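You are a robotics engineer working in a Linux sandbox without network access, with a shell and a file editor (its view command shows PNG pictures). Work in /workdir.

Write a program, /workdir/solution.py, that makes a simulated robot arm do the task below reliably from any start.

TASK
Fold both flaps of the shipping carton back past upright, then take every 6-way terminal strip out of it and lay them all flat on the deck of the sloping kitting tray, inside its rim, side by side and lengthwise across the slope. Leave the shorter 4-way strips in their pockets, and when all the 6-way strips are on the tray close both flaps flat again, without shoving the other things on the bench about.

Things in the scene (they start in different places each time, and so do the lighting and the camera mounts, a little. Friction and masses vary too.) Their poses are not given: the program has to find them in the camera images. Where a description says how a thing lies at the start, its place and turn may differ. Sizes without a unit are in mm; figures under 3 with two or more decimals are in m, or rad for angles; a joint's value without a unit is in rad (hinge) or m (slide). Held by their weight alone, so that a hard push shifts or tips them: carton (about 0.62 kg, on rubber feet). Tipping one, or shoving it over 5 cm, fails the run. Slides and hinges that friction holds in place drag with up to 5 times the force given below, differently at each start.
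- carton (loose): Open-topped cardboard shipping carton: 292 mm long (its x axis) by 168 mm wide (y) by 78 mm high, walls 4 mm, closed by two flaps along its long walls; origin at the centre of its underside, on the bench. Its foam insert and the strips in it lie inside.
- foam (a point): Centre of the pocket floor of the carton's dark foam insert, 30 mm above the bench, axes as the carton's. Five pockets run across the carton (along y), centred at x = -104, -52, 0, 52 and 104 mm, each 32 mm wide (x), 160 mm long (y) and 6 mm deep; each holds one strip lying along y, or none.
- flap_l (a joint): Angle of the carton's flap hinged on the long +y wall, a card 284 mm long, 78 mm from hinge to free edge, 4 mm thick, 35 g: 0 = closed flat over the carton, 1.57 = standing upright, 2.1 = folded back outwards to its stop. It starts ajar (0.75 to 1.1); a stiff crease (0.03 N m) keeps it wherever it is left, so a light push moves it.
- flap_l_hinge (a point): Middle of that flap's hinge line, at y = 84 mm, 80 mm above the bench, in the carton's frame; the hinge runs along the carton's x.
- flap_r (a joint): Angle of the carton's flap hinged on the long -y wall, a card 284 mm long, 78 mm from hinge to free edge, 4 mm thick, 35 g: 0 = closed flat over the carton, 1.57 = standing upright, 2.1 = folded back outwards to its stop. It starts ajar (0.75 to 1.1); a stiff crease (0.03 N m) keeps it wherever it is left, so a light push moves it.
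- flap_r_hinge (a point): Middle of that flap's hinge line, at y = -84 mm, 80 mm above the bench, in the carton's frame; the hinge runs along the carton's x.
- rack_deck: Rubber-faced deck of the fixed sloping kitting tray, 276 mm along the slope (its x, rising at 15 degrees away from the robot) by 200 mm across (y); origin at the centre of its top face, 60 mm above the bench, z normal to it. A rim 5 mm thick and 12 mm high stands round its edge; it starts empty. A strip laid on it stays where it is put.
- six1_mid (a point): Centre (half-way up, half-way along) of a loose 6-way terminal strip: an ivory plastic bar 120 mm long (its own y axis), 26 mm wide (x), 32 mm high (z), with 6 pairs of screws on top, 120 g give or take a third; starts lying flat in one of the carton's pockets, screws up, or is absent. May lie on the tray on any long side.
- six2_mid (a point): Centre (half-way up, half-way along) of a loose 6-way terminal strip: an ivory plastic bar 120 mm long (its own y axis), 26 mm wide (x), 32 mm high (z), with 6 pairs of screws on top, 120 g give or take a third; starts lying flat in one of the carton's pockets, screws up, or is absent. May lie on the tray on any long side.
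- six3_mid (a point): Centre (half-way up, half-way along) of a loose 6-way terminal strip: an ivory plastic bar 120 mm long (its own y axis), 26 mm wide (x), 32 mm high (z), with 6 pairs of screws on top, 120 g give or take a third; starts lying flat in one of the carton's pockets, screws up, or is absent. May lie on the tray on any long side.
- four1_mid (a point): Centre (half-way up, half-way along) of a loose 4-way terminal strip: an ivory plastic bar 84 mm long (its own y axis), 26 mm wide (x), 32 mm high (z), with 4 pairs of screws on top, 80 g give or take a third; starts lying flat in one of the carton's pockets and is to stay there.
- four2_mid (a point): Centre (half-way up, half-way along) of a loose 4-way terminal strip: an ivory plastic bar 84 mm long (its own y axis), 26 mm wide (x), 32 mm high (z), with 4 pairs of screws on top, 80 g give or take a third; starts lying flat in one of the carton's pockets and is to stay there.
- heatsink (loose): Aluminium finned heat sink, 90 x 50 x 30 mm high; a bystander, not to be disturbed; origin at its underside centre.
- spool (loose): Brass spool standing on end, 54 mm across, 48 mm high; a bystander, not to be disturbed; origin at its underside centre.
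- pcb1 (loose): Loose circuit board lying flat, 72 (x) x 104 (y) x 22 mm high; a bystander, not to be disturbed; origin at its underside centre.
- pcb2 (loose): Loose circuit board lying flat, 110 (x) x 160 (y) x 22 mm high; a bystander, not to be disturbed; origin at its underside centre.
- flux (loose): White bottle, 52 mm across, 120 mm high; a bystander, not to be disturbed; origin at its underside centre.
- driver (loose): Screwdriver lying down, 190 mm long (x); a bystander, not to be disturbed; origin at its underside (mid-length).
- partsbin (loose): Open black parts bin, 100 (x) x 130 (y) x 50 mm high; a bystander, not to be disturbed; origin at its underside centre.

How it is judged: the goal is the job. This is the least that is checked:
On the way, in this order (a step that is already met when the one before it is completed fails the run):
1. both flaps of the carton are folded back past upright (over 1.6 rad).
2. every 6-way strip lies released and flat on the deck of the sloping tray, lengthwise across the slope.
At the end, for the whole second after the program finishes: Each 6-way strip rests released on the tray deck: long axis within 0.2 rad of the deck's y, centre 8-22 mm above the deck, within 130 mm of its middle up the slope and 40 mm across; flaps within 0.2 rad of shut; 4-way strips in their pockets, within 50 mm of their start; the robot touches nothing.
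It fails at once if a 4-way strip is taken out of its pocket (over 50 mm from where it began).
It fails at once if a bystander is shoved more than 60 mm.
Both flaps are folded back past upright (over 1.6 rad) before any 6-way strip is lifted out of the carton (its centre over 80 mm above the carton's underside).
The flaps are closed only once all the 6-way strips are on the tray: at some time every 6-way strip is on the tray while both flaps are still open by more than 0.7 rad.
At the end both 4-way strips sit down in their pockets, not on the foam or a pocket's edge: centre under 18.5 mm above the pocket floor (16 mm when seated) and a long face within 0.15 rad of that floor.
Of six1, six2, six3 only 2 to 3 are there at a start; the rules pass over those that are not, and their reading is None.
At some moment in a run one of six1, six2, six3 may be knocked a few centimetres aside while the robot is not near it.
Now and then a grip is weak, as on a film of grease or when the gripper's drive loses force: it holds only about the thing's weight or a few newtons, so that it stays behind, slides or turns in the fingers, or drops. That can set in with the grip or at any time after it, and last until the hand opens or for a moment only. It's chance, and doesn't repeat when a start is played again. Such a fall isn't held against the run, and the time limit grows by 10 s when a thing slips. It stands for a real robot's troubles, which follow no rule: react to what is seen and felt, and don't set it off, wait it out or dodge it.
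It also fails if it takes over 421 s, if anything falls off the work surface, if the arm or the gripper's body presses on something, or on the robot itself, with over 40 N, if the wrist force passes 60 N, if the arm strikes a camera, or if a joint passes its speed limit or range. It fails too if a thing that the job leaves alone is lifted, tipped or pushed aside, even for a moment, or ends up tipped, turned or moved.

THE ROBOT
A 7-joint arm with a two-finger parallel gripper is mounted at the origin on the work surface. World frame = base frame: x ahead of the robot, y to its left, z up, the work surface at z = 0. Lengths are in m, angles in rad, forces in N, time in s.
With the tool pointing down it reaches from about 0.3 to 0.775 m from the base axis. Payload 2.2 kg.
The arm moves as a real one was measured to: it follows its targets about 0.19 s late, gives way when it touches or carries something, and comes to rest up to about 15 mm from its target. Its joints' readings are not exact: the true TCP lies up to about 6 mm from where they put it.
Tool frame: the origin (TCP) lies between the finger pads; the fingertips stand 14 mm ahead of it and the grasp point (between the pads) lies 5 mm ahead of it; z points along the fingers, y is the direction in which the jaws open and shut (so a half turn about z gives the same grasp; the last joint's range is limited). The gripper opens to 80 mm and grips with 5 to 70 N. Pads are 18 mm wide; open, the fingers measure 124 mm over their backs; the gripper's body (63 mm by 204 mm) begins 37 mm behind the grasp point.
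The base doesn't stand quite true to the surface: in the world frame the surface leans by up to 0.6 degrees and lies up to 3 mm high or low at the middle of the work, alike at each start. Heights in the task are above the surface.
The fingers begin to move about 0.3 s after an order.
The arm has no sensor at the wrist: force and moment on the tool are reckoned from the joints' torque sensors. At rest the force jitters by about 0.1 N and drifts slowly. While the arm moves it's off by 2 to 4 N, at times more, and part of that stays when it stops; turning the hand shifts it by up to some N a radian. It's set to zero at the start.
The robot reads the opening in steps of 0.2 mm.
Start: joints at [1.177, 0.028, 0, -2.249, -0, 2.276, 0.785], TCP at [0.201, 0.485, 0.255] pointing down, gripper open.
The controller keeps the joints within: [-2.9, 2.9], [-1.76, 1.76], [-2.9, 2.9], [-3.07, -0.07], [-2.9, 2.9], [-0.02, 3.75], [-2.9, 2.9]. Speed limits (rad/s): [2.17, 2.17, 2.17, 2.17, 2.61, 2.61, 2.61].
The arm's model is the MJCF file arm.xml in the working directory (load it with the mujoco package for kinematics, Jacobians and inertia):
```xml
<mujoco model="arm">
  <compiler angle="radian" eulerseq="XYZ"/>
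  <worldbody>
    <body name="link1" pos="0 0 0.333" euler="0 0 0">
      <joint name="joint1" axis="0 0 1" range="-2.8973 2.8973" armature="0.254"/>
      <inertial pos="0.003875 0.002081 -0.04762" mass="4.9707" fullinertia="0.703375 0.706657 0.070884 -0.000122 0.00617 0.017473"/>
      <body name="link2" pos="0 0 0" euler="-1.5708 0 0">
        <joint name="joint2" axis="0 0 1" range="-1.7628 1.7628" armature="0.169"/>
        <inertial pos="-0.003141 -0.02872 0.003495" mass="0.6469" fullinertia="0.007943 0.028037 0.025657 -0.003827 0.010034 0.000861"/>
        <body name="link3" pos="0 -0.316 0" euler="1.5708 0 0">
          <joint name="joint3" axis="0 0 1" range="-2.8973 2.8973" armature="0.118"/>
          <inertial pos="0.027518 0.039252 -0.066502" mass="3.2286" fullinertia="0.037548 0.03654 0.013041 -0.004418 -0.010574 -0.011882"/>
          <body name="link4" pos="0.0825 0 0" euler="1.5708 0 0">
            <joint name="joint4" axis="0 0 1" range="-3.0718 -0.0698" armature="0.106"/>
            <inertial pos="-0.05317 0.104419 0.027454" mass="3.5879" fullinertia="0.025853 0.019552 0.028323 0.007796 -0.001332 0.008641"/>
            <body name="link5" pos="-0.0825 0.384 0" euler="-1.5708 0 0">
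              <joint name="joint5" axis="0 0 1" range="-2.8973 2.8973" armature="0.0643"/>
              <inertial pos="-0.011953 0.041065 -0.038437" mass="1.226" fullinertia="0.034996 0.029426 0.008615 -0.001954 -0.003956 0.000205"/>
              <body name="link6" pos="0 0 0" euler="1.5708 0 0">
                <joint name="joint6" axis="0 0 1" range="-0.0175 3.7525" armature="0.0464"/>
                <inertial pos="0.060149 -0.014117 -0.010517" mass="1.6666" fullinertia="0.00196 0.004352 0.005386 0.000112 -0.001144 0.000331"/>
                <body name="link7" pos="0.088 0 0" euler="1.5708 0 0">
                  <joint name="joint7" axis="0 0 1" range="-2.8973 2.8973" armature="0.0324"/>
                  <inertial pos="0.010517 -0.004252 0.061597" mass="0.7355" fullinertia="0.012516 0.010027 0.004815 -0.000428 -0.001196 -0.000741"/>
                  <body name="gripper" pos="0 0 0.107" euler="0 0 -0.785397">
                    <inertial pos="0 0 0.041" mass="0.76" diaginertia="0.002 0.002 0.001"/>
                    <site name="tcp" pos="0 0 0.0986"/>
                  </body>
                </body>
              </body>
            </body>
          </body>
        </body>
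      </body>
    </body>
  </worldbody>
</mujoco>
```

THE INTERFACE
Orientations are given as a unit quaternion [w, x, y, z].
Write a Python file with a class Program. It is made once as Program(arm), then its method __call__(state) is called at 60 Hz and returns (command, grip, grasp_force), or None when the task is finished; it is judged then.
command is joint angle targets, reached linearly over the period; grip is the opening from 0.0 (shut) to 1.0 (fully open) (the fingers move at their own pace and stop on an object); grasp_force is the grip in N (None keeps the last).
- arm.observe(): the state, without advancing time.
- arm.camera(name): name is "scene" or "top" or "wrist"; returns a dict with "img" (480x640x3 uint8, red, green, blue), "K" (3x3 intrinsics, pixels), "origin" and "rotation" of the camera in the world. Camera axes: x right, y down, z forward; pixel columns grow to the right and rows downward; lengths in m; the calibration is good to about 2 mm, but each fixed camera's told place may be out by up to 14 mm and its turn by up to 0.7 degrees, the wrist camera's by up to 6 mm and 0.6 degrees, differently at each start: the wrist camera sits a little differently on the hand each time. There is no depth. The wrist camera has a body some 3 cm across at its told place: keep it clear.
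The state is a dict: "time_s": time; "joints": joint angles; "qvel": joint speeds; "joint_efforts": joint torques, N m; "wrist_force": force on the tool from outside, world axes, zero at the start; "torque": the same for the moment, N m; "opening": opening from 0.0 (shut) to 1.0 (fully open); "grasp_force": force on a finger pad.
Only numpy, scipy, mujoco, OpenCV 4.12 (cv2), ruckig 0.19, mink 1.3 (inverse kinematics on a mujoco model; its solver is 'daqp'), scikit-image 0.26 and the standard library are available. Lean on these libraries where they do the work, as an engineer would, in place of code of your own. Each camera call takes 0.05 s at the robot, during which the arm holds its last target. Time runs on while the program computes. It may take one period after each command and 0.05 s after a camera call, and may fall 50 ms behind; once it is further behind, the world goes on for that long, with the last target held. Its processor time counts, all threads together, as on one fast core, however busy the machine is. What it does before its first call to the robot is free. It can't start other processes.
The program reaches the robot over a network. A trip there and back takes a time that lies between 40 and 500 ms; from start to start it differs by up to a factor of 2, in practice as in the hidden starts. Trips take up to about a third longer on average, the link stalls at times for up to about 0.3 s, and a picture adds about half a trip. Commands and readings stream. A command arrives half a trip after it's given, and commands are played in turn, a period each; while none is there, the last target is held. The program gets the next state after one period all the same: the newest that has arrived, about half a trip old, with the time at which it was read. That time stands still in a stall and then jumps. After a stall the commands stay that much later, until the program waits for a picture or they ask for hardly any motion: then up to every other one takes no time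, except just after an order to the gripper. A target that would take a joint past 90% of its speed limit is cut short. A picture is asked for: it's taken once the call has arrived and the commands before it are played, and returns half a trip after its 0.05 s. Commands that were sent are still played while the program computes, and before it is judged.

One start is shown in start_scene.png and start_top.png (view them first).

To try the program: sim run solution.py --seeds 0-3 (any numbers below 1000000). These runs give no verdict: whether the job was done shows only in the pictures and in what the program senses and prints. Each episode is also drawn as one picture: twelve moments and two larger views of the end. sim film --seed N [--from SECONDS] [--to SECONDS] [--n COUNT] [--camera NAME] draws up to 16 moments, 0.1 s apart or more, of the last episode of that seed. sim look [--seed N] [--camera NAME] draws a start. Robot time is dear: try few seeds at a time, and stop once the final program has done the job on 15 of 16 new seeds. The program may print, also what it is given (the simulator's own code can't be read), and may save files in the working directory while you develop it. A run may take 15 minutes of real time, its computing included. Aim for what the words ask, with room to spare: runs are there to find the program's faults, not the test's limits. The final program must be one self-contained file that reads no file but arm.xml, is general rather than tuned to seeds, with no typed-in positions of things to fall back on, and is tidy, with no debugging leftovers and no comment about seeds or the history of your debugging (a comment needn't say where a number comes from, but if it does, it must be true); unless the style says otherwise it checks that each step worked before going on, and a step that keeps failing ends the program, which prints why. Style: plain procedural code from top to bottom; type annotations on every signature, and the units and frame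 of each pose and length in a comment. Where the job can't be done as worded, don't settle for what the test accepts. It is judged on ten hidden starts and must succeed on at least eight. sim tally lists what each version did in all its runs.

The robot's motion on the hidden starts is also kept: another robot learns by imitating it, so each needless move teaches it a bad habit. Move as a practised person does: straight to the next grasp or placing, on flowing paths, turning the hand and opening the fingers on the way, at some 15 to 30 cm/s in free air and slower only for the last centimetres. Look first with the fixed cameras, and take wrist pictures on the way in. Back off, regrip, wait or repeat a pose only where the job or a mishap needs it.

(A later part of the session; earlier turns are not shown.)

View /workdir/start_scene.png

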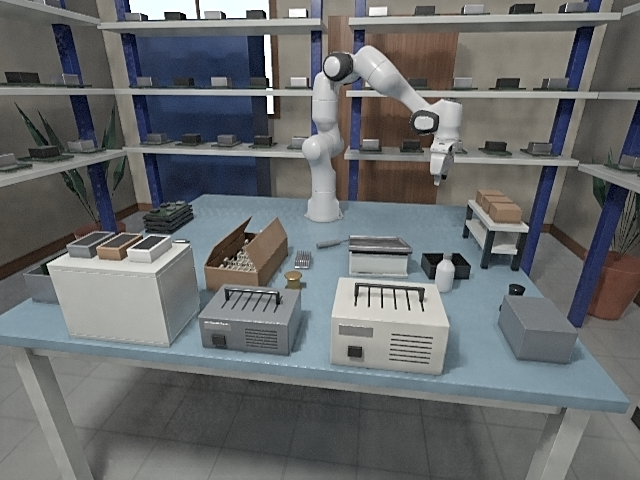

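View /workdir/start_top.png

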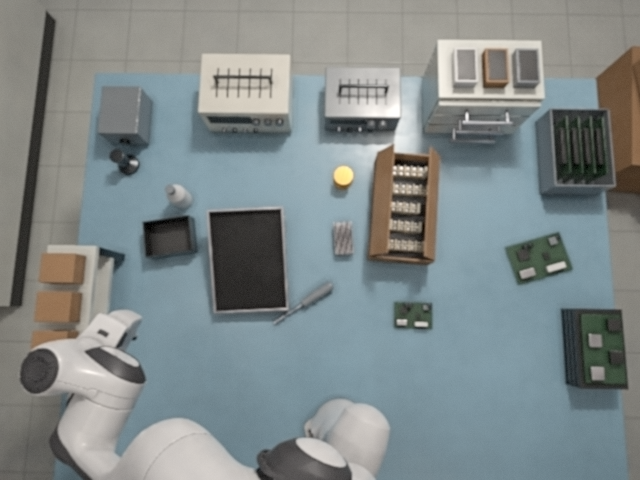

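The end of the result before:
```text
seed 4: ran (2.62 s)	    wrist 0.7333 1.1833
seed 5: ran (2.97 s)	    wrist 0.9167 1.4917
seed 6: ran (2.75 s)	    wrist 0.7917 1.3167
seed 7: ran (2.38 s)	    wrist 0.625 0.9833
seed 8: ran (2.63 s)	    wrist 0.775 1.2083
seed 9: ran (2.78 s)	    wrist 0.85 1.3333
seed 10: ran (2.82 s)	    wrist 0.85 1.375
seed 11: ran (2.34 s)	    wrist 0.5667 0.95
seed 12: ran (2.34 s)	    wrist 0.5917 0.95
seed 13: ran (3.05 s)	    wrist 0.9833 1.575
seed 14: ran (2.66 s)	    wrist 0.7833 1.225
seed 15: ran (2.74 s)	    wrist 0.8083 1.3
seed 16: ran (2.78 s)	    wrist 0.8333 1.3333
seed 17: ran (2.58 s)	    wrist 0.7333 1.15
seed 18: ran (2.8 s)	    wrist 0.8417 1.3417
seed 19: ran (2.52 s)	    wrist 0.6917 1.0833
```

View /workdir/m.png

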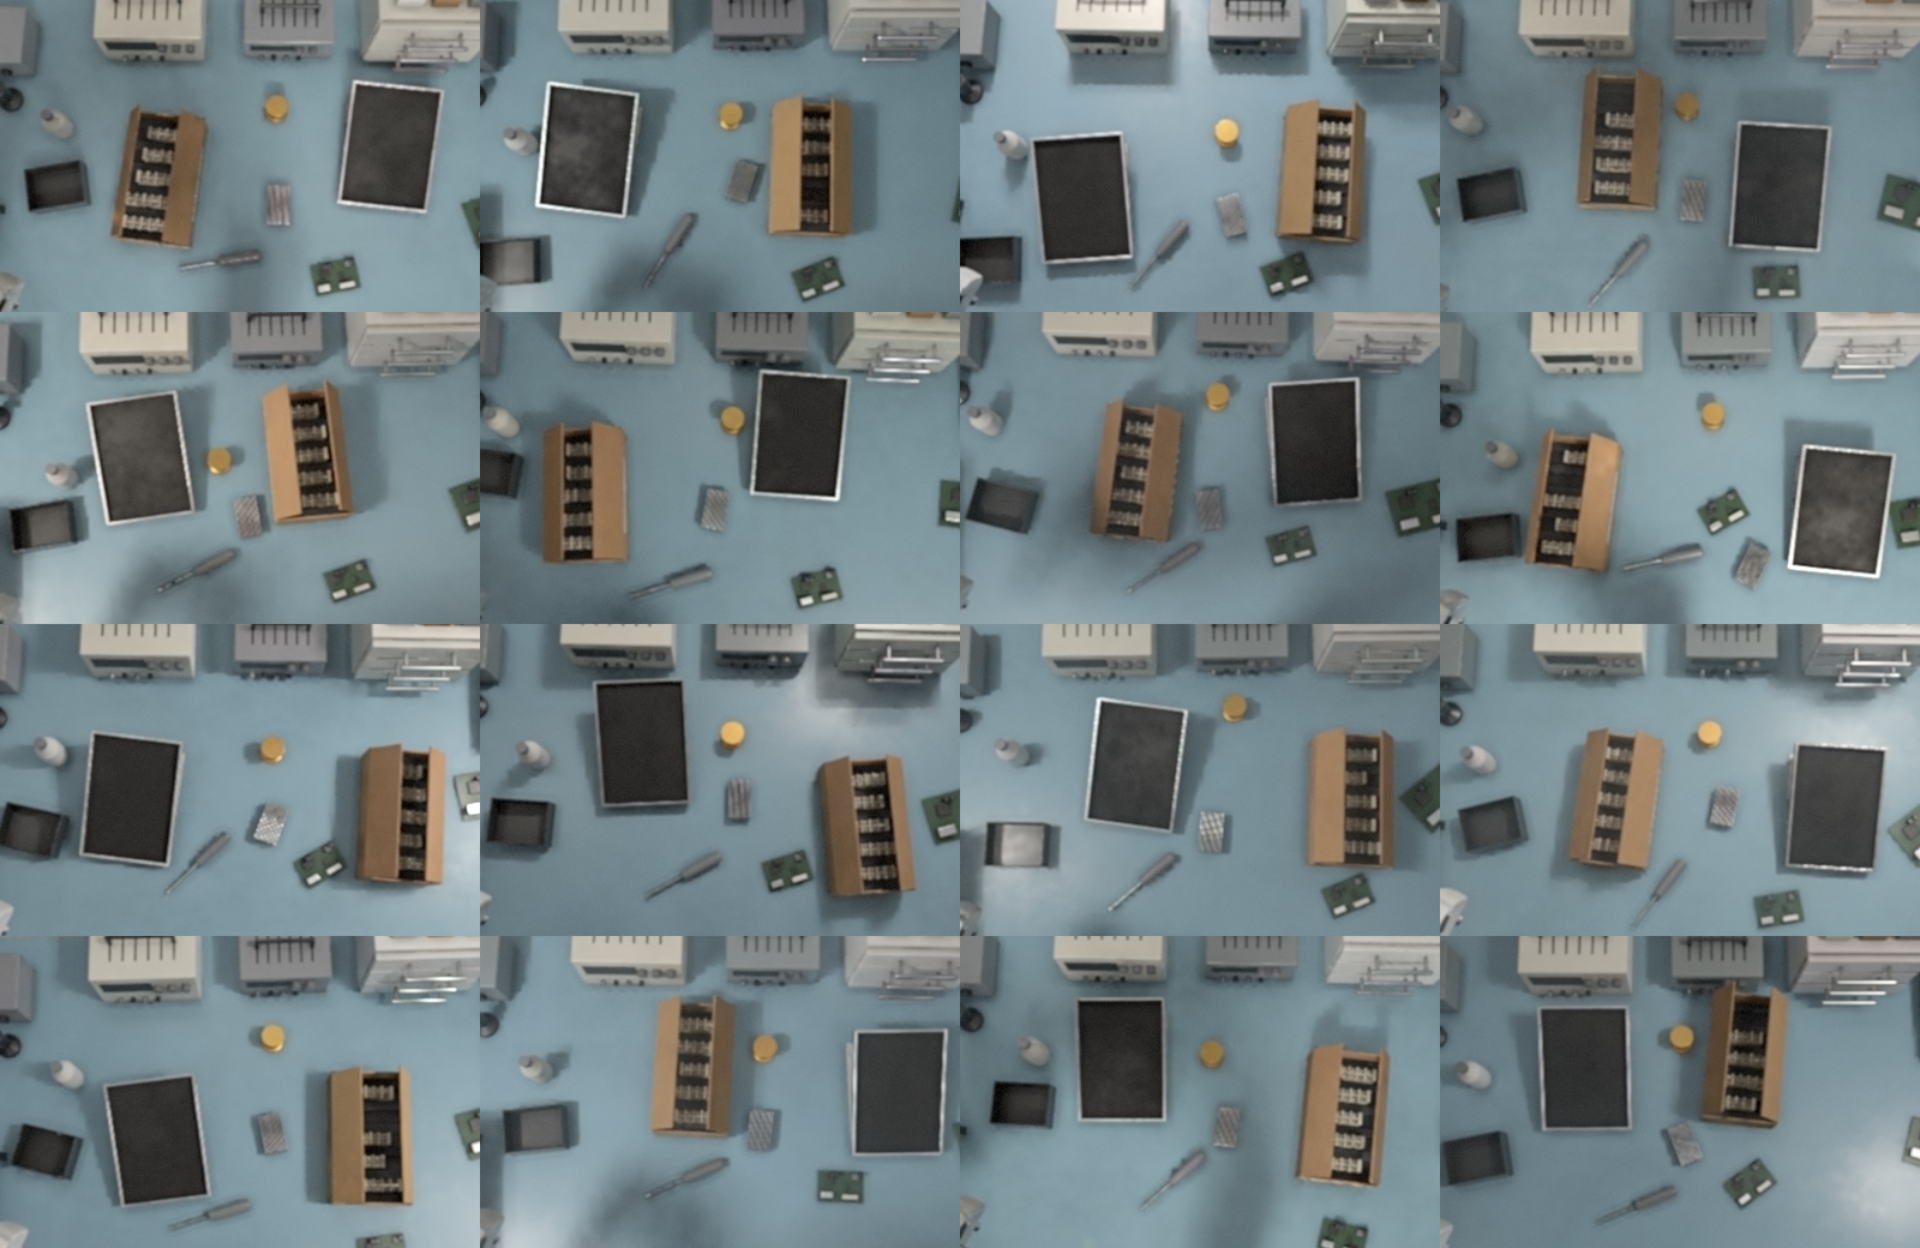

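```bash
cd /workdir; cat > base.py <<'E'
from collections.abc import Callable, Generator
from dataclasses import dataclass, field
from itertools import product
from typing import Any

import cv2
import mink
import mujoco
import numpy as np
from scipy.ndimage import map_coordinates
from scipy.optimize import least_squares, minimize
from scipy.spatial.transform import Rotation

cv2.setNumThreads(1)
Array = np.ndarray
Box = tuple[Array, Array]
DT = 1 / 60
SLOPE = np.radians(15)
KQ = np.diag([40.0, 30, 50, 25, 35, 25, 10]); KX = np.diag([750.0, 750, 750, 15, 15, 15])
DQ = np.diag([4.0, 6, 5, 5, 3, 2, 1]); DX = np.diag([37.0, 37, 37, 2, 2, 2])
FRICTION = np.array([0.85, 1.3, 0.8, 1.05, 0.13, 0.63, 0.32]); BIAS = np.array([0, -1.7, 0, 1.4, 0, 0.27, 0])
FX,FZ,FY=0.0097,0.0077,0.0

@dataclass
class View:
    img: Array
    K: Array
    pose: Array
    hand: list = field(default_factory=list)

def pose(x=0., y=0., z=0., yaw=0., pitch=0., roll=0.):
    cy, sy, cp, sp, cr, sr = np.cos(yaw), np.sin(yaw), np.cos(pitch), np.sin(pitch), np.cos(roll), np.sin(roll)
    return np.array([[cy*cp, cy*sp*sr-sy*cr, cy*sp*cr+sy*sr, x],[sy*cp, sy*sp*sr+cy*cr, sy*sp*cr-cy*sr, y],[-sp, cp*sr, cp*cr, z],[0,0,0,1.]])
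def apply(T, p): return p @ T[:3,:3].T + T[:3,3]
def project(view, p):
    c = (p - view.pose[:3,3]) @ view.pose[:3,:3] @ view.K.T
    return c[...,:2] / np.maximum(c[...,2:], 1e-3)
def rays(view, uv):
    return np.concatenate([uv, np.ones_like(uv[...,:1])], -1) @ (view.pose[:3,:3] @ np.linalg.inv(view.K)).T
def first_hit(view, uv, boxes):
    d = rays(view, uv); depth = np.full((len(boxes)+1, len(uv)), np.inf); depth[-1] = 1e3
    for i,(T,half) in enumerate(boxes):
        o = ((view.pose[:3,3]-T[:3,3]) @ T[:3,:3])[:,None]; inv = 1/(T[:3,:3].T @ d.T + 1e-12)
        a, b = (-half[:,None]-o)*inv, (half[:,None]-o)*inv
        near, far = np.minimum(a,b).max(0), np.maximum(a,b).min(0)
        depth[i] = np.where((near<far)&(near>0), near, np.inf)
    return depth.argmin(0)
def sample(img, uv): return map_coordinates(img, [uv[...,1], uv[...,0]], order=1, mode='nearest')
def edge_points(half, step):
    pts, dirs = [], []
    for ax in range(3):
        n = int(2*half[ax]/step)
        for s in product((-1,1),repeat=2):
            p = np.tile(np.insert(s,ax,0)*half,(n,1)); p[:,ax] = ((np.arange(n)+.5)/max(n,1)*2-1)*half[ax]
            pts.append(p); dirs.append(np.tile(np.eye(3)[ax],(n,1)))
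    return np.vstack(pts), np.vstack(dirs)

def fit_outline(view, model, others, guess, spread, passes, step=0.008, dbg=None):
    x = guess.copy()
    local = [edge_points(half, step) for _, half in model(x)]
    def points(x, shift=0.): return np.vstack([apply(T, p+shift*d) for (T,_),(p,d) in zip(model(x), local)])
    for feature, reach, contrast in passes:
        uv = project(view, points(x)); t = project(view, points(x, 1e-3)) - uv
        n = t[:,::-1]*[1,-1]/(np.linalg.norm(t,axis=1,keepdims=True)+1e-9)
        keep = np.flatnonzero(((uv>4)&(uv<[635,475])).all(1))
        boxes = model(x); rest = others(x); everything = boxes+rest+view.hand
        a, b = (first_hit(view, uv[keep]+s*n[keep], everything) for s in (-.7,.7))
        hidden = lambda h: (h>=len(boxes)+len(rest))&(h<len(everything))
        ok = ((a<len(boxes))!=(b<len(boxes)))&~hidden(a)&~hidden(b)
        n = (n[keep]*np.where(a<len(boxes),1,-1)[:,None])[ok]; keep = keep[ok]; uv = uv[keep]
        if len(keep)<10: return x, 0.
        s = np.arange(-reach-1, reach+1.01, .5)
        f = sample(feature, uv[:,None]+s[None,:,None]*n[:,None])
        g = f[:,:-4]-f[:,4:]; s = s[2:-2]
        k = (g*np.exp(-.5*(s/reach)**2)).argmax(1).clip(1,len(s)-2); r = np.arange(len(k))
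        lo, mid, hi = g[r,k-1], g[r,k], g[r,k+1]
        off = s[k]+np.clip(.25*(hi-lo)/np.maximum(2*mid-lo-hi,1e-6),-.5,.5)
        seen = mid>contrast
        def res(x):
            e = ((project(view, points(x)[keep])-uv)*n).sum(1)-off
            return e
        scale = max(reach/5,.6)
        for _ in range(4):
            e = res(x); J = np.stack([(res(x+d)-e)/1e-2 for d in np.diag(spread)*1e-2],1)
            w = seen/(1+(e/scale)**2)/ (4*scale)**2
            x = x - spread*np.linalg.solve(J.T@(J*w[:,None])+np.eye(len(x)), J.T@(w*e)+(x-guess)/spread)
    e = res(x); good = seen&(abs(e)<1.5)
    if dbg is not None: dbg.append((project(view, points(x)[keep]), good))
    return x, good.mean()

def box(T,*size): return T, np.array(size)/2
def flap_pose(side, angle): return pose(0,side*.084,.08,0,0,-side*angle) @ pose(0,-side*.039)
def carton_boxes(c):
    T = pose(*c[:4])
    return ([box(T@pose(s*.144,0,.04),.004,.168,.076) for s in (1,-1)]+[box(T@pose(0,s*.082,.04),.292,.004,.076) for s in (1,-1)]
        +[box(T@flap_pose(s,a),.284,.078,.004) for s,a in zip((1,-1),c[4:])])
def foam_box(c): return [box(pose(*c[:4])@pose(z=.02),.284,.16,.032)]
def deck_pose(t): return pose(*t[:4],-SLOPE)
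def tray_mouth(t): return [box(deck_pose(t)@pose(z=.012),.276,.2,.0002)]

def channels(view):
    r,g,b = cv2.split(cv2.GaussianBlur(view.img.astype(np.float32),(0,0),.8)+4)
    return r,g,b
def cardboard(view):
    r,g,b = channels(view)
    return np.clip((np.log(r/g)-.12)/.1,0,1)*(np.log(g/b)<np.log(r/g)+.2)
def fit_carton(view, guess, spread, reaches, dbg=None):
    r,g,_ = channels(view); m = cv2.GaussianBlur(cardboard(view),(0,0),1)
    return fit_outline(view, carton_boxes, foam_box, guess, spread, [(m,k,.15) for k in reaches]+[(r-g,3,3.)], dbg=dbg)
def fit_tray(view, guess, spread, reaches, dbg=None):
    r,g,b = channels(view); f = -np.log(g)
    return fit_outline(view, tray_mouth, lambda t:[], guess, spread, [(f,k,.12) for k in reaches], step=.005, dbg=dbg)
def find_patch(view, mask, z, size):
    cell=.005; ax=np.arange(-.9,.9,cell); X,Y=np.meshgrid(ax,ax,indexing='ij')
    uv=project(view,np.stack([X,Y,np.full_like(X,z)],-1)).astype(np.float32)
    flat=cv2.remap(mask.astype(np.float32),uv,None,cv2.INTER_LINEAR)
    reach=((np.hypot(X,Y)<.775)&(X>.25)).astype(np.float32)
    best=(0,None); mid=(len(ax)/2,)*2
    for yaw in np.arange(-.6,.601,.04):
        M=cv2.getRotationMatrix2D(mid,-np.degrees(yaw),1)
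        sc=cv2.blur(cv2.warpAffine(flat,M,flat.shape),(int(size[1]/cell)|1,int(size[0]/cell)|1))*cv2.warpAffine(reach,M,flat.shape)
        _,v,_,(j,i)=cv2.minMaxLoc(sc)
        if v>best[0]: best=(v,np.r_[apply(pose(yaw=yaw),np.array([ax[i],ax[j],z])),yaw])
    return best
def survey(top,dbg=None):
    v,p=find_patch(top,cardboard(top),.1,(.29,.17))
    c,q=fit_carton(top,np.array([p[0],p[1],0,p[3],.93,.93]),np.array([.02,.02,.003,.1,.12,.12]),(8,5,3),dbg)
    r,g,b=channels(top)
    v2,p=find_patch(top,np.clip((150-g)/60,0,1)*(abs(np.log(r/g))<.12),.07,(.267,.2))
    t,q2=fit_tray(top,np.array([p[0],p[1],.06,p[3]]),np.array([.02,.02,.003,.1]),(6,4,2),dbg)
    return c,t,(v,q,v2,q2)

def hand_eye(view, opening, dbg=None):
    """view.pose = told camera in tool frame"""
    g=.04*opening; u=np.linspace(.08,.92,10)[:,None]
    lines=[((FX,.0093,FZ),(FX,.0089,FZ-.014),(0,1,0),1),((FX,.001,FZ),(FX,.009,FZ),(0,0,1),0),((FX,.0081,FZ-.014),(FX-.009,.0086,FZ-.014),(0,1,0),1),((FX,.0145,FZ),(FX,.0142,FZ-.014),(0,1,0),0)]
    P,N,S=[],[],[]
    for s in (1,-1):
        for a,b,n,sg in lines:
            P.append((np.array(a)*(1-u)+np.array(b)*u+[0,g,0])*[1,s,1]); N.append(np.tile(np.array(n)*[1,s,1],(len(u),1))); S+= [sg]*len(u)
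    P,N,S=np.vstack(P),np.vstack(N),np.array(S,bool)
    lum=np.log(cv2.GaussianBlur(view.img.astype(np.float32).mean(2),(0,0),1.2)+8)
    cam=apply(np.linalg.inv(view.pose),np.stack([P+N*.0004,P-N*.0004]))
    def score(d):
        c=(cam@pose(yaw=d[0,3]/200)[:3,:3])[None]-d[:,None,None,:3]/1e3
        c=c@view.K.T; f=sample(lum,c[...,:2]/c[...,2:]); e=np.tanh((f[:,0]-f[:,1])/.4)
        return np.where(S,e,abs(e)).mean(1)
    a=np.arange(-8,8.1,.5); grid=np.array(list(product(a,a,np.arange(-6,6.1,1.5),[0])))
    d=grid[score(grid).argmax()]
    r=minimize(lambda d:-score(d[None])[0],d,method='Nelder-Mead',options=dict(initial_simplex=d+np.vstack([np.zeros(4),np.eye(4)*.6]),xatol=.02,fatol=1e-4))
    d=r.x; C=pose(yaw=d[3]/200)@pose(*d[:3]/1e3)
    if dbg is not None: dbg.append((project(View(None,view.K,view.pose@C),P),np.ones(len(P),bool)))
    return C,d,-r.fun
def told(c):
    T=np.eye(4); T[:3,:3]=Rotation.from_quat(c['rotation'],scalar_first=True).as_matrix(); T[:3,3]=c['origin']; return T
E
cat > t1.py <<'E'
from base import *
import pickle,glob,time
np.set_printoptions(precision=3,suppress=True,linewidth=170)
m=mujoco.MjModel.from_xml_path('arm.xml'); d=mujoco.MjData(m)
def fk(q):
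    d.qpos[:]=q; mujoco.mj_kinematics(m,d); T=np.eye(4); T[:3,:3]=d.site_xmat[0].reshape(3,3); T[:3,3]=d.site_xpos[0]; return T
def draw(img,dbg,k=1):
    im=cv2.resize(img,None,fx=k,fy=k,interpolation=cv2.INTER_CUBIC)
    for uv,g in dbg:
        for p,o in zip(uv,g): cv2.circle(im,tuple(np.round((p+.5)*k-.5).astype(int).tolist()),1,(0,255,0) if o else (255,0,0),-1)
    return im
if __name__=='__main__':
  A=[];B=[];D=[]
  for f in sorted(glob.glob('d/start*')):
    o=pickle.load(open(f,'rb')); top=View(o['top']['img'],o['top']['K'],told(o['top'])); dbg=[]
    t0=time.time(); c,t,q=survey(top,dbg); t1=time.time()
    w=View(o['wrist']['img'],o['wrist']['K'],np.linalg.inv(fk(o['st']['joints']))@told(o['wrist'])); d2=[]
    C,dd,sc=hand_eye(w,o['st']['opening'],d2); D.append(dd)
    print(c,t,np.array(q),dd,round(sc,2),round(t1-t0,2),round(time.time()-t1,2))
    A.append(draw(top.img,dbg,2)[220:620,300:1000]); B.append(draw(w.img,d2,1)[370:])
  print(np.mean(D,0),np.std(D,0))
  cv2.imwrite('m.png',np.vstack([np.hstack(A[i:i+3]) for i in range(6,18,3)])[...,::-1])
  cv2.imwrite('m2.png',np.vstack([np.hstack(B[i:i+3]) for i in range(0,18,3)])[...,::-1])
E
OMP_NUM_THREADS=1 python t1.py
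```

View /workdir/m.png

View /workdir/m2.png

```text
[ 0.576  0.174  0.    -0.122  0.9    0.821] [ 0.631 -0.067  0.06   0.06 ] [0.642 0.844 0.912 0.474] [-0.029 -3.197 -1.286  1.601] 0.65 0.15 0.16
[ 0.537 -0.096 -0.001  0.112  0.94   0.97 ] [ 0.582  0.127  0.06  -0.028] [0.551 0.876 0.922 0.468] [ 5.845 -2.393 -2.165  1.272] 0.69 0.14 0.1
[ 0.505  0.241 -0.001 -0.118  1.002  0.987] [ 0.587 -0.265  0.062 -0.107] [0.443 0.87  0.915 0.674] [ 1.808  2.538 -6.404  1.216] 0.68 0.14 0.1
[ 0.514 -0.162 -0.001 -0.06   0.91   0.765] [ 0.573  0.32   0.061 -0.149] [0.555 0.882 0.896 0.511] [-0.003  4.926 -3.479 -1.177] 0.65 0.14 0.11
[ 0.522 -0.209 -0.001 -0.055  0.863  0.915] [0.462 0.309 0.061 0.108] [0.44  0.85  0.914 0.555] [ 3.399 -0.042 -1.018  0.592] 0.73 0.14 0.1
[ 0.282  0.703 -0.     0.02   0.931  0.92 ] [ 0.503 -0.177  0.06  -0.044] [0.354 0.28  0.932 0.474] [-0.122 -0.995  1.869  0.75 ] 0.75 0.14 0.1
[ 0.6   -0.106 -0.001  0.061  0.92   0.958] [0.612 0.261 0.06  0.119] [0.595 0.863 0.918 0.479] [-0.617 -0.377 -0.676  0.115] 0.69 0.14 0.1
[0.49  0.323 0.001 0.057 0.774 0.862] [ 0.645 -0.142  0.06  -0.047] [0.655 0.959 0.927 0.479] [ 3.699 -1.612 -1.395 -0.961] 0.71 0.13 0.1
[ 0.522  0.18  -0.001 -0.096  0.909  0.871] [ 0.59  -0.228  0.06   0.094] [0.461 0.926 0.932 0.468] [ 5.671 -2.495 -6.283  1.643] 0.75 0.14 0.1
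[ 0.471  0.302 -0.    -0.116  0.971  0.926] [ 0.456 -0.289  0.061 -0.114] [0.537 0.906 0.879 0.489] [ 0.364 -3.663 -4.863 -0.42 ] 0.6 0.13 0.14
[ 0.478 -0.311 -0.001 -0.081  0.767  0.788] [ 0.522  0.293  0.06  -0.126] [0.69  0.924 0.922 0.468] [ 1.9    0.997  1.799 -0.051] 0.77 0.13 0.1
[ 0.442 -0.273  0.001  0.099  1.033  0.858] [0.603 0.232 0.062 0.074] [0.543 0.975 0.97  0.632] [ 0.13  -2.642 -2.113  0.383] 0.65 0.13 0.1
[ 0.511 -0.281  0.001 -0.06   0.918  0.924] [ 0.603  0.192  0.06  -0.153] [0.486 0.915 0.92  0.479] [-1.363 -0.759  0.326 -0.534] 0.73 0.13 0.1
[ 0.499  0.211 -0.    -0.11   0.728  0.88 ] [ 0.483 -0.27   0.06  -0.045] [0.444 0.937 0.941 0.476] [7.01  0.307 1.552 0.553] 0.66 0.13 0.09
[ 0.452 -0.237  0.001 -0.035  0.85   1.021] [0.447 0.24  0.06  0.103] [0.451 0.908 0.922 0.474] [ 2.323 -3.499  0.309 -0.92 ] 0.58 0.14 0.1
[ 0.584  0.132 -0.001 -0.033  0.863  0.916] [ 0.547 -0.324  0.06   0.032] [0.282 0.862 0.905 0.482] [ 2.596  2.515  2.431 -1.122] 0.65 0.13 0.1
[ 0.488 -0.252 -0.002 -0.099  0.902  0.994] [0.616 0.254 0.06  0.02 ] [0.447 0.903 0.94  0.468] [ 0.553 -4.147  0.782 -0.901] 0.72 0.14 0.1
[ 0.652 -0.096 -0.001 -0.1    1.008  0.895] [0.634 0.27  0.06  0.021] [0.426 0.866 0.929 0.468] [ 3.881 -1.433 -2.222 -2.534] 0.64 0.13 0.11
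[ 2.058 -0.887 -1.269 -0.028] [2.372 2.384 2.607 1.102]
```

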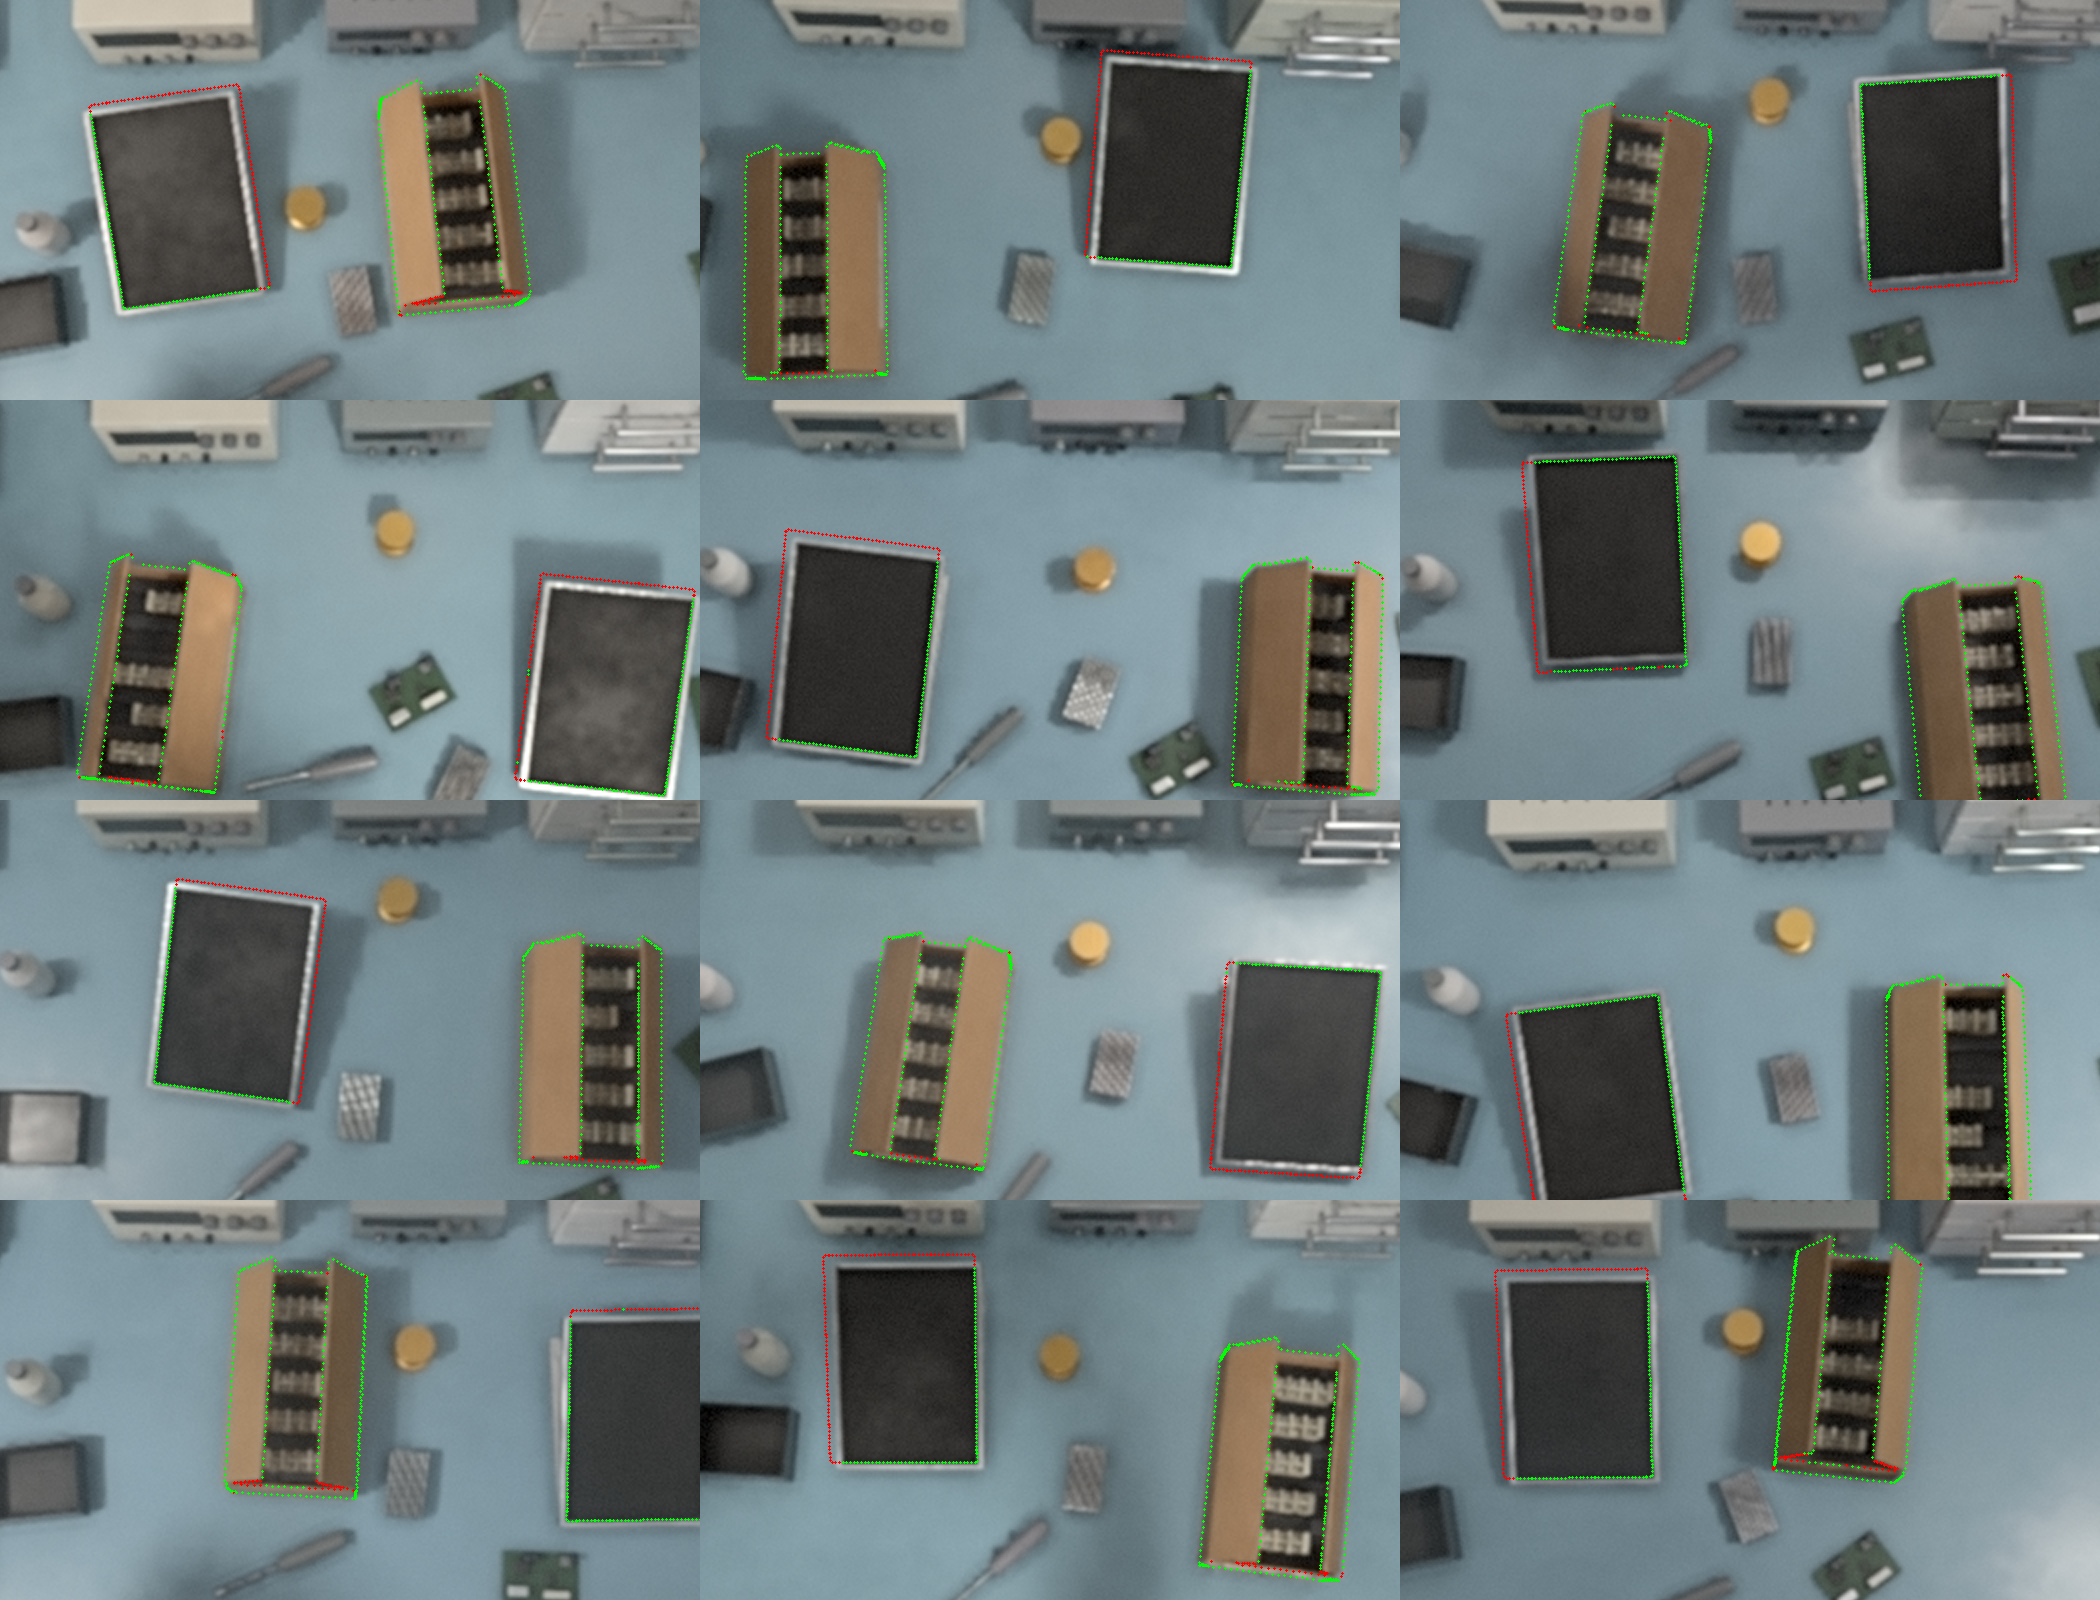

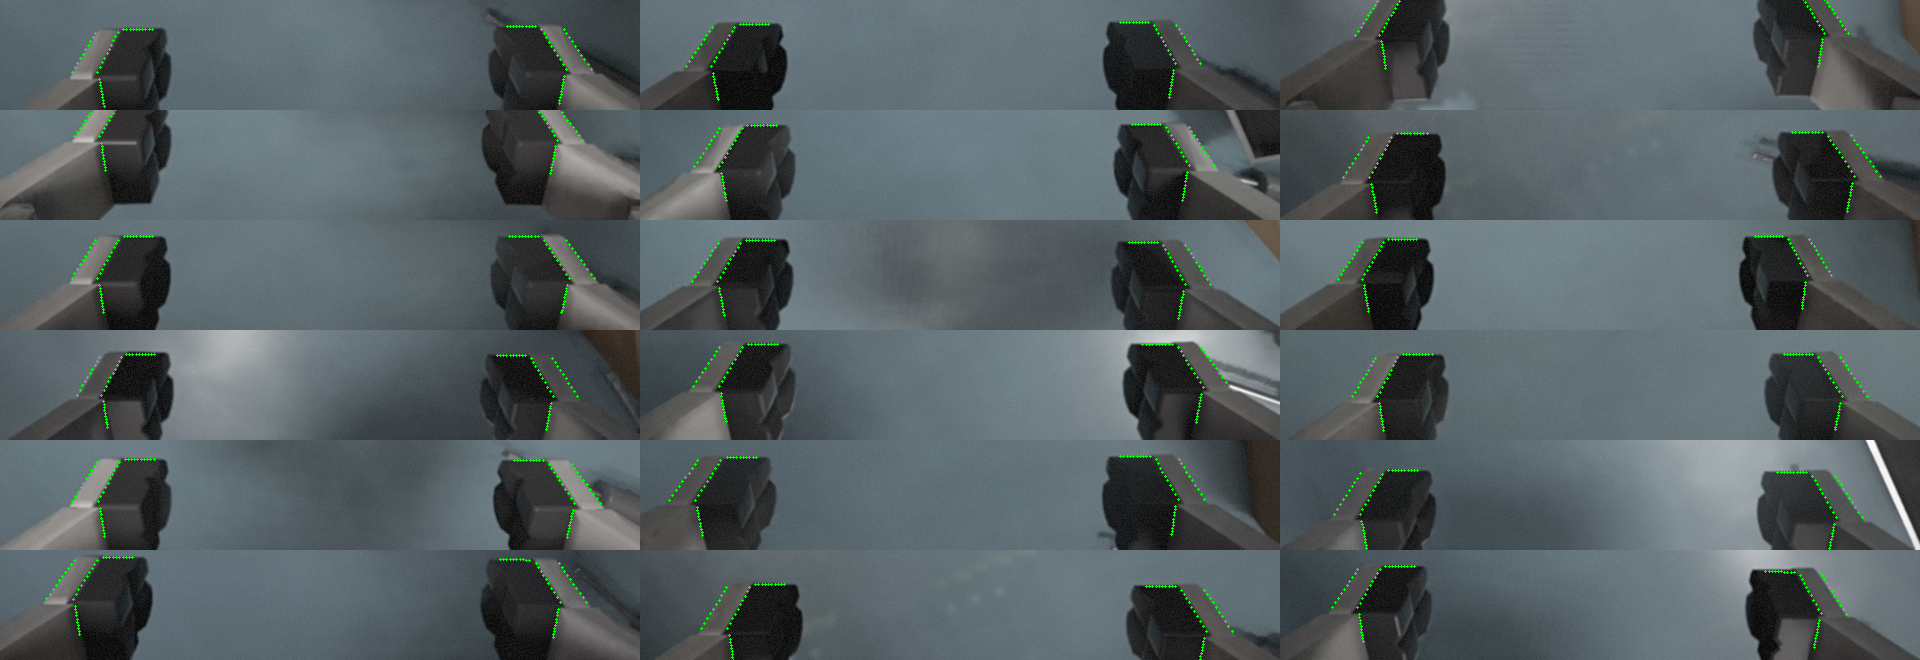

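```bash
cd /workdir; sed -i 's/pose(z=.012),.276,.2,.0002/pose(z=.012),.266,.19,.0002/; s/f = -np.log(g)$/f = -np.sqrt(g)\/4/' base.py; cat > t2.py <<'E'
from t1 import *
for f in sorted(glob.glob('d/start*')):
    o=pickle.load(open(f,'rb')); top=View(o['top']['img'],o['top']['K'],told(o['top']))
    r,g,b=[c[110:330,160:480] for c in channels(top)]; a=np.log(r/g); e=np.log(g/b); m=(a>.1)&(e<a+.2)
    r,g,b=channels(View(o['wrist']['img'],0,0))
    print(np.array([np.median(a),np.median(e)]),np.percentile(a[m],[10,50,90]),np.median(e[m]),'wrist',np.array([np.median(np.log(r/g)),np.median(np.log(g/b))]))
A=[]
for f in sorted(glob.glob('d/ex1*')):
    log,p=pickle.load(open(f,'rb')); V=lambda c:View(c['img'],c['K'],told(c))
    c,t,q=survey(V(p[0])); print(c,t,q)
    w=V(p[2]); w.pose=np.linalg.inv(fk(p[2]['st']['joints']))@w.pose; C,dd,sc=hand_eye(w,1.); print(dd)
    row=[]
    for i in (3,4,5,6):
        v=V(p[i]); v.pose=v.pose@C; T=fk(p[i]['st']['joints']); g=p[i]['st']['opening']*.04
        v.hand=[box(T@pose(0,s*(g+.02),-.012),.022,.044,.046) for s in (1,-1)]; dbg=[]; t0=time.time()
        if i<6: c,q=fit_carton(v,c,np.array([.02,.02,.006,.04,.15,.15]),(40,20,8,4),dbg); print(i,c*[1e3,1e3,1e3,1,1,1],q,time.time()-t0)
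        else: t,q=fit_tray(v,t,np.array([.02,.02,.008,.04]),(40,20,8,3),dbg); print(t*[1e3,1e3,1e3,1],q,time.time()-t0)
        if i!=5: row.append(draw(v.img,dbg))
    A.append(np.hstack(row))
cv2.imwrite('m.png',np.vstack(A)[...,::-1])
E
OMP_NUM_THREADS=1 python t2.py
```

View /workdir/m.png

```text
[-0.142 -0.044] [0.118 0.235 0.274] 0.27047372 wrist [-0.133 -0.054]
[-0.152 -0.037] [0.125 0.23  0.258] 0.27390614 wrist [-0.125 -0.058]
[-0.146 -0.042] [0.121 0.211 0.237] 0.26705623 wrist [-0.119 -0.053]
[-0.167 -0.05 ] [0.124 0.196 0.223] 0.31212288 wrist [-0.131 -0.047]
[-0.13  -0.053] [0.127 0.193 0.209] 0.2820089 wrist [-0.14  -0.053]
[-0.149 -0.045] [0.119 0.17  0.204] 0.24733081 wrist [-0.112 -0.044]
[-0.132 -0.032] [0.115 0.204 0.244] 0.25840014 wrist [-0.129 -0.046]
[-0.159 -0.044] [0.118 0.23  0.253] 0.3019998 wrist [-0.123 -0.051]
[-0.149 -0.051] [0.125 0.203 0.23 ] 0.22633128 wrist [-0.127 -0.037]
[-0.148 -0.037] [0.121 0.215 0.24 ] 0.26451343 wrist [-0.12  -0.055]
[-0.153 -0.053] [0.125 0.224 0.247] 0.27227187 wrist [-0.131 -0.056]
[-0.126 -0.042] [0.119 0.207 0.232] 0.25905722 wrist [-0.13  -0.042]
[-0.139 -0.045] [0.119 0.199 0.219] 0.24343447 wrist [-0.13  -0.053]
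[-0.135 -0.038] [0.127 0.192 0.211] 0.23280787 wrist [-0.134 -0.057]
[-0.153 -0.052] [0.126 0.198 0.221] 0.28792617 wrist [-0.137 -0.059]
[-0.153 -0.057] [0.12  0.174 0.191] 0.24177441 wrist [-0.136 -0.067]
[-0.166 -0.047] [0.133 0.201 0.224] 0.25466222 wrist [-0.122 -0.05 ]
[-0.136 -0.048] [0.12  0.191 0.231] 0.2623347 wrist [-0.135 -0.06 ]
[ 0.554 -0.248  0.001  0.025  0.982  1.019] [ 0.635  0.24   0.055 -0.112] (0.4357423484325409, np.float64(0.9034267912772586), 0.9351415038108826, np.float64(0.9340659340659341))
[1.14  0.119 0.503 0.06 ]
3 [ 549.696 -244.809    5.205    0.052    1.021    1.066] 0.9195979899497487 0.03551769256591797
4 [ 551.07  -242.753    6.682    0.054    1.039    1.064] 0.9024390243902439 0.032706260681152344
5 [ 552.881 -244.435    1.898    0.053    1.009    1.102] 0.9459459459459459 0.03186798095703125
[631.361 237.993  55.322  -0.078] 0.5708333333333333 0.011040449142456055
[ 0.537 -0.096 -0.001  0.112  0.94   0.97 ] [ 0.576  0.133  0.057 -0.028] (0.5513888001441956, np.float64(0.8762541806020067), 0.9215779900550842, np.float64(0.4945054945054945))
[ 5.851 -2.369 -2.099  1.275]
3 [ 550.416 -123.031    4.068    0.139    1.043    1.008] 0.8212290502793296 0.038245201110839844
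4 [ 550.746 -120.084    6.879    0.142    1.086    1.003] 0.9642857142857143 0.03444957733154297
5 [ 551.244 -122.425    5.683    0.145    1.077    1.003] 0.9195402298850575 0.03377842903137207
[589.143 115.212  65.592   0.009] 0.8798076923076923 0.012342214584350586
[ 0.522  0.301  0.001 -0.107  0.998  0.967] [ 0.456 -0.241  0.055 -0.132] (0.5288200378417969, np.float64(0.9169435215946844), 0.9397202730178833, np.float64(1.0))
[ 0.62  -3.762 -4.022 -1.104]
3 [514.841 289.286   3.174  -0.072   1.093   0.968] 0.8770491803278688 0.044332027435302734
4 [514.14  291.159   4.591  -0.064   1.11    0.948] 0.9047619047619048 0.03490090370178223
5 [514.145 288.076   1.861  -0.063   1.111   0.975] 0.8673469387755102 0.031752824783325195
[ 443.718 -244.764   65.061   -0.091] 0.875 0.011929035186767578
```

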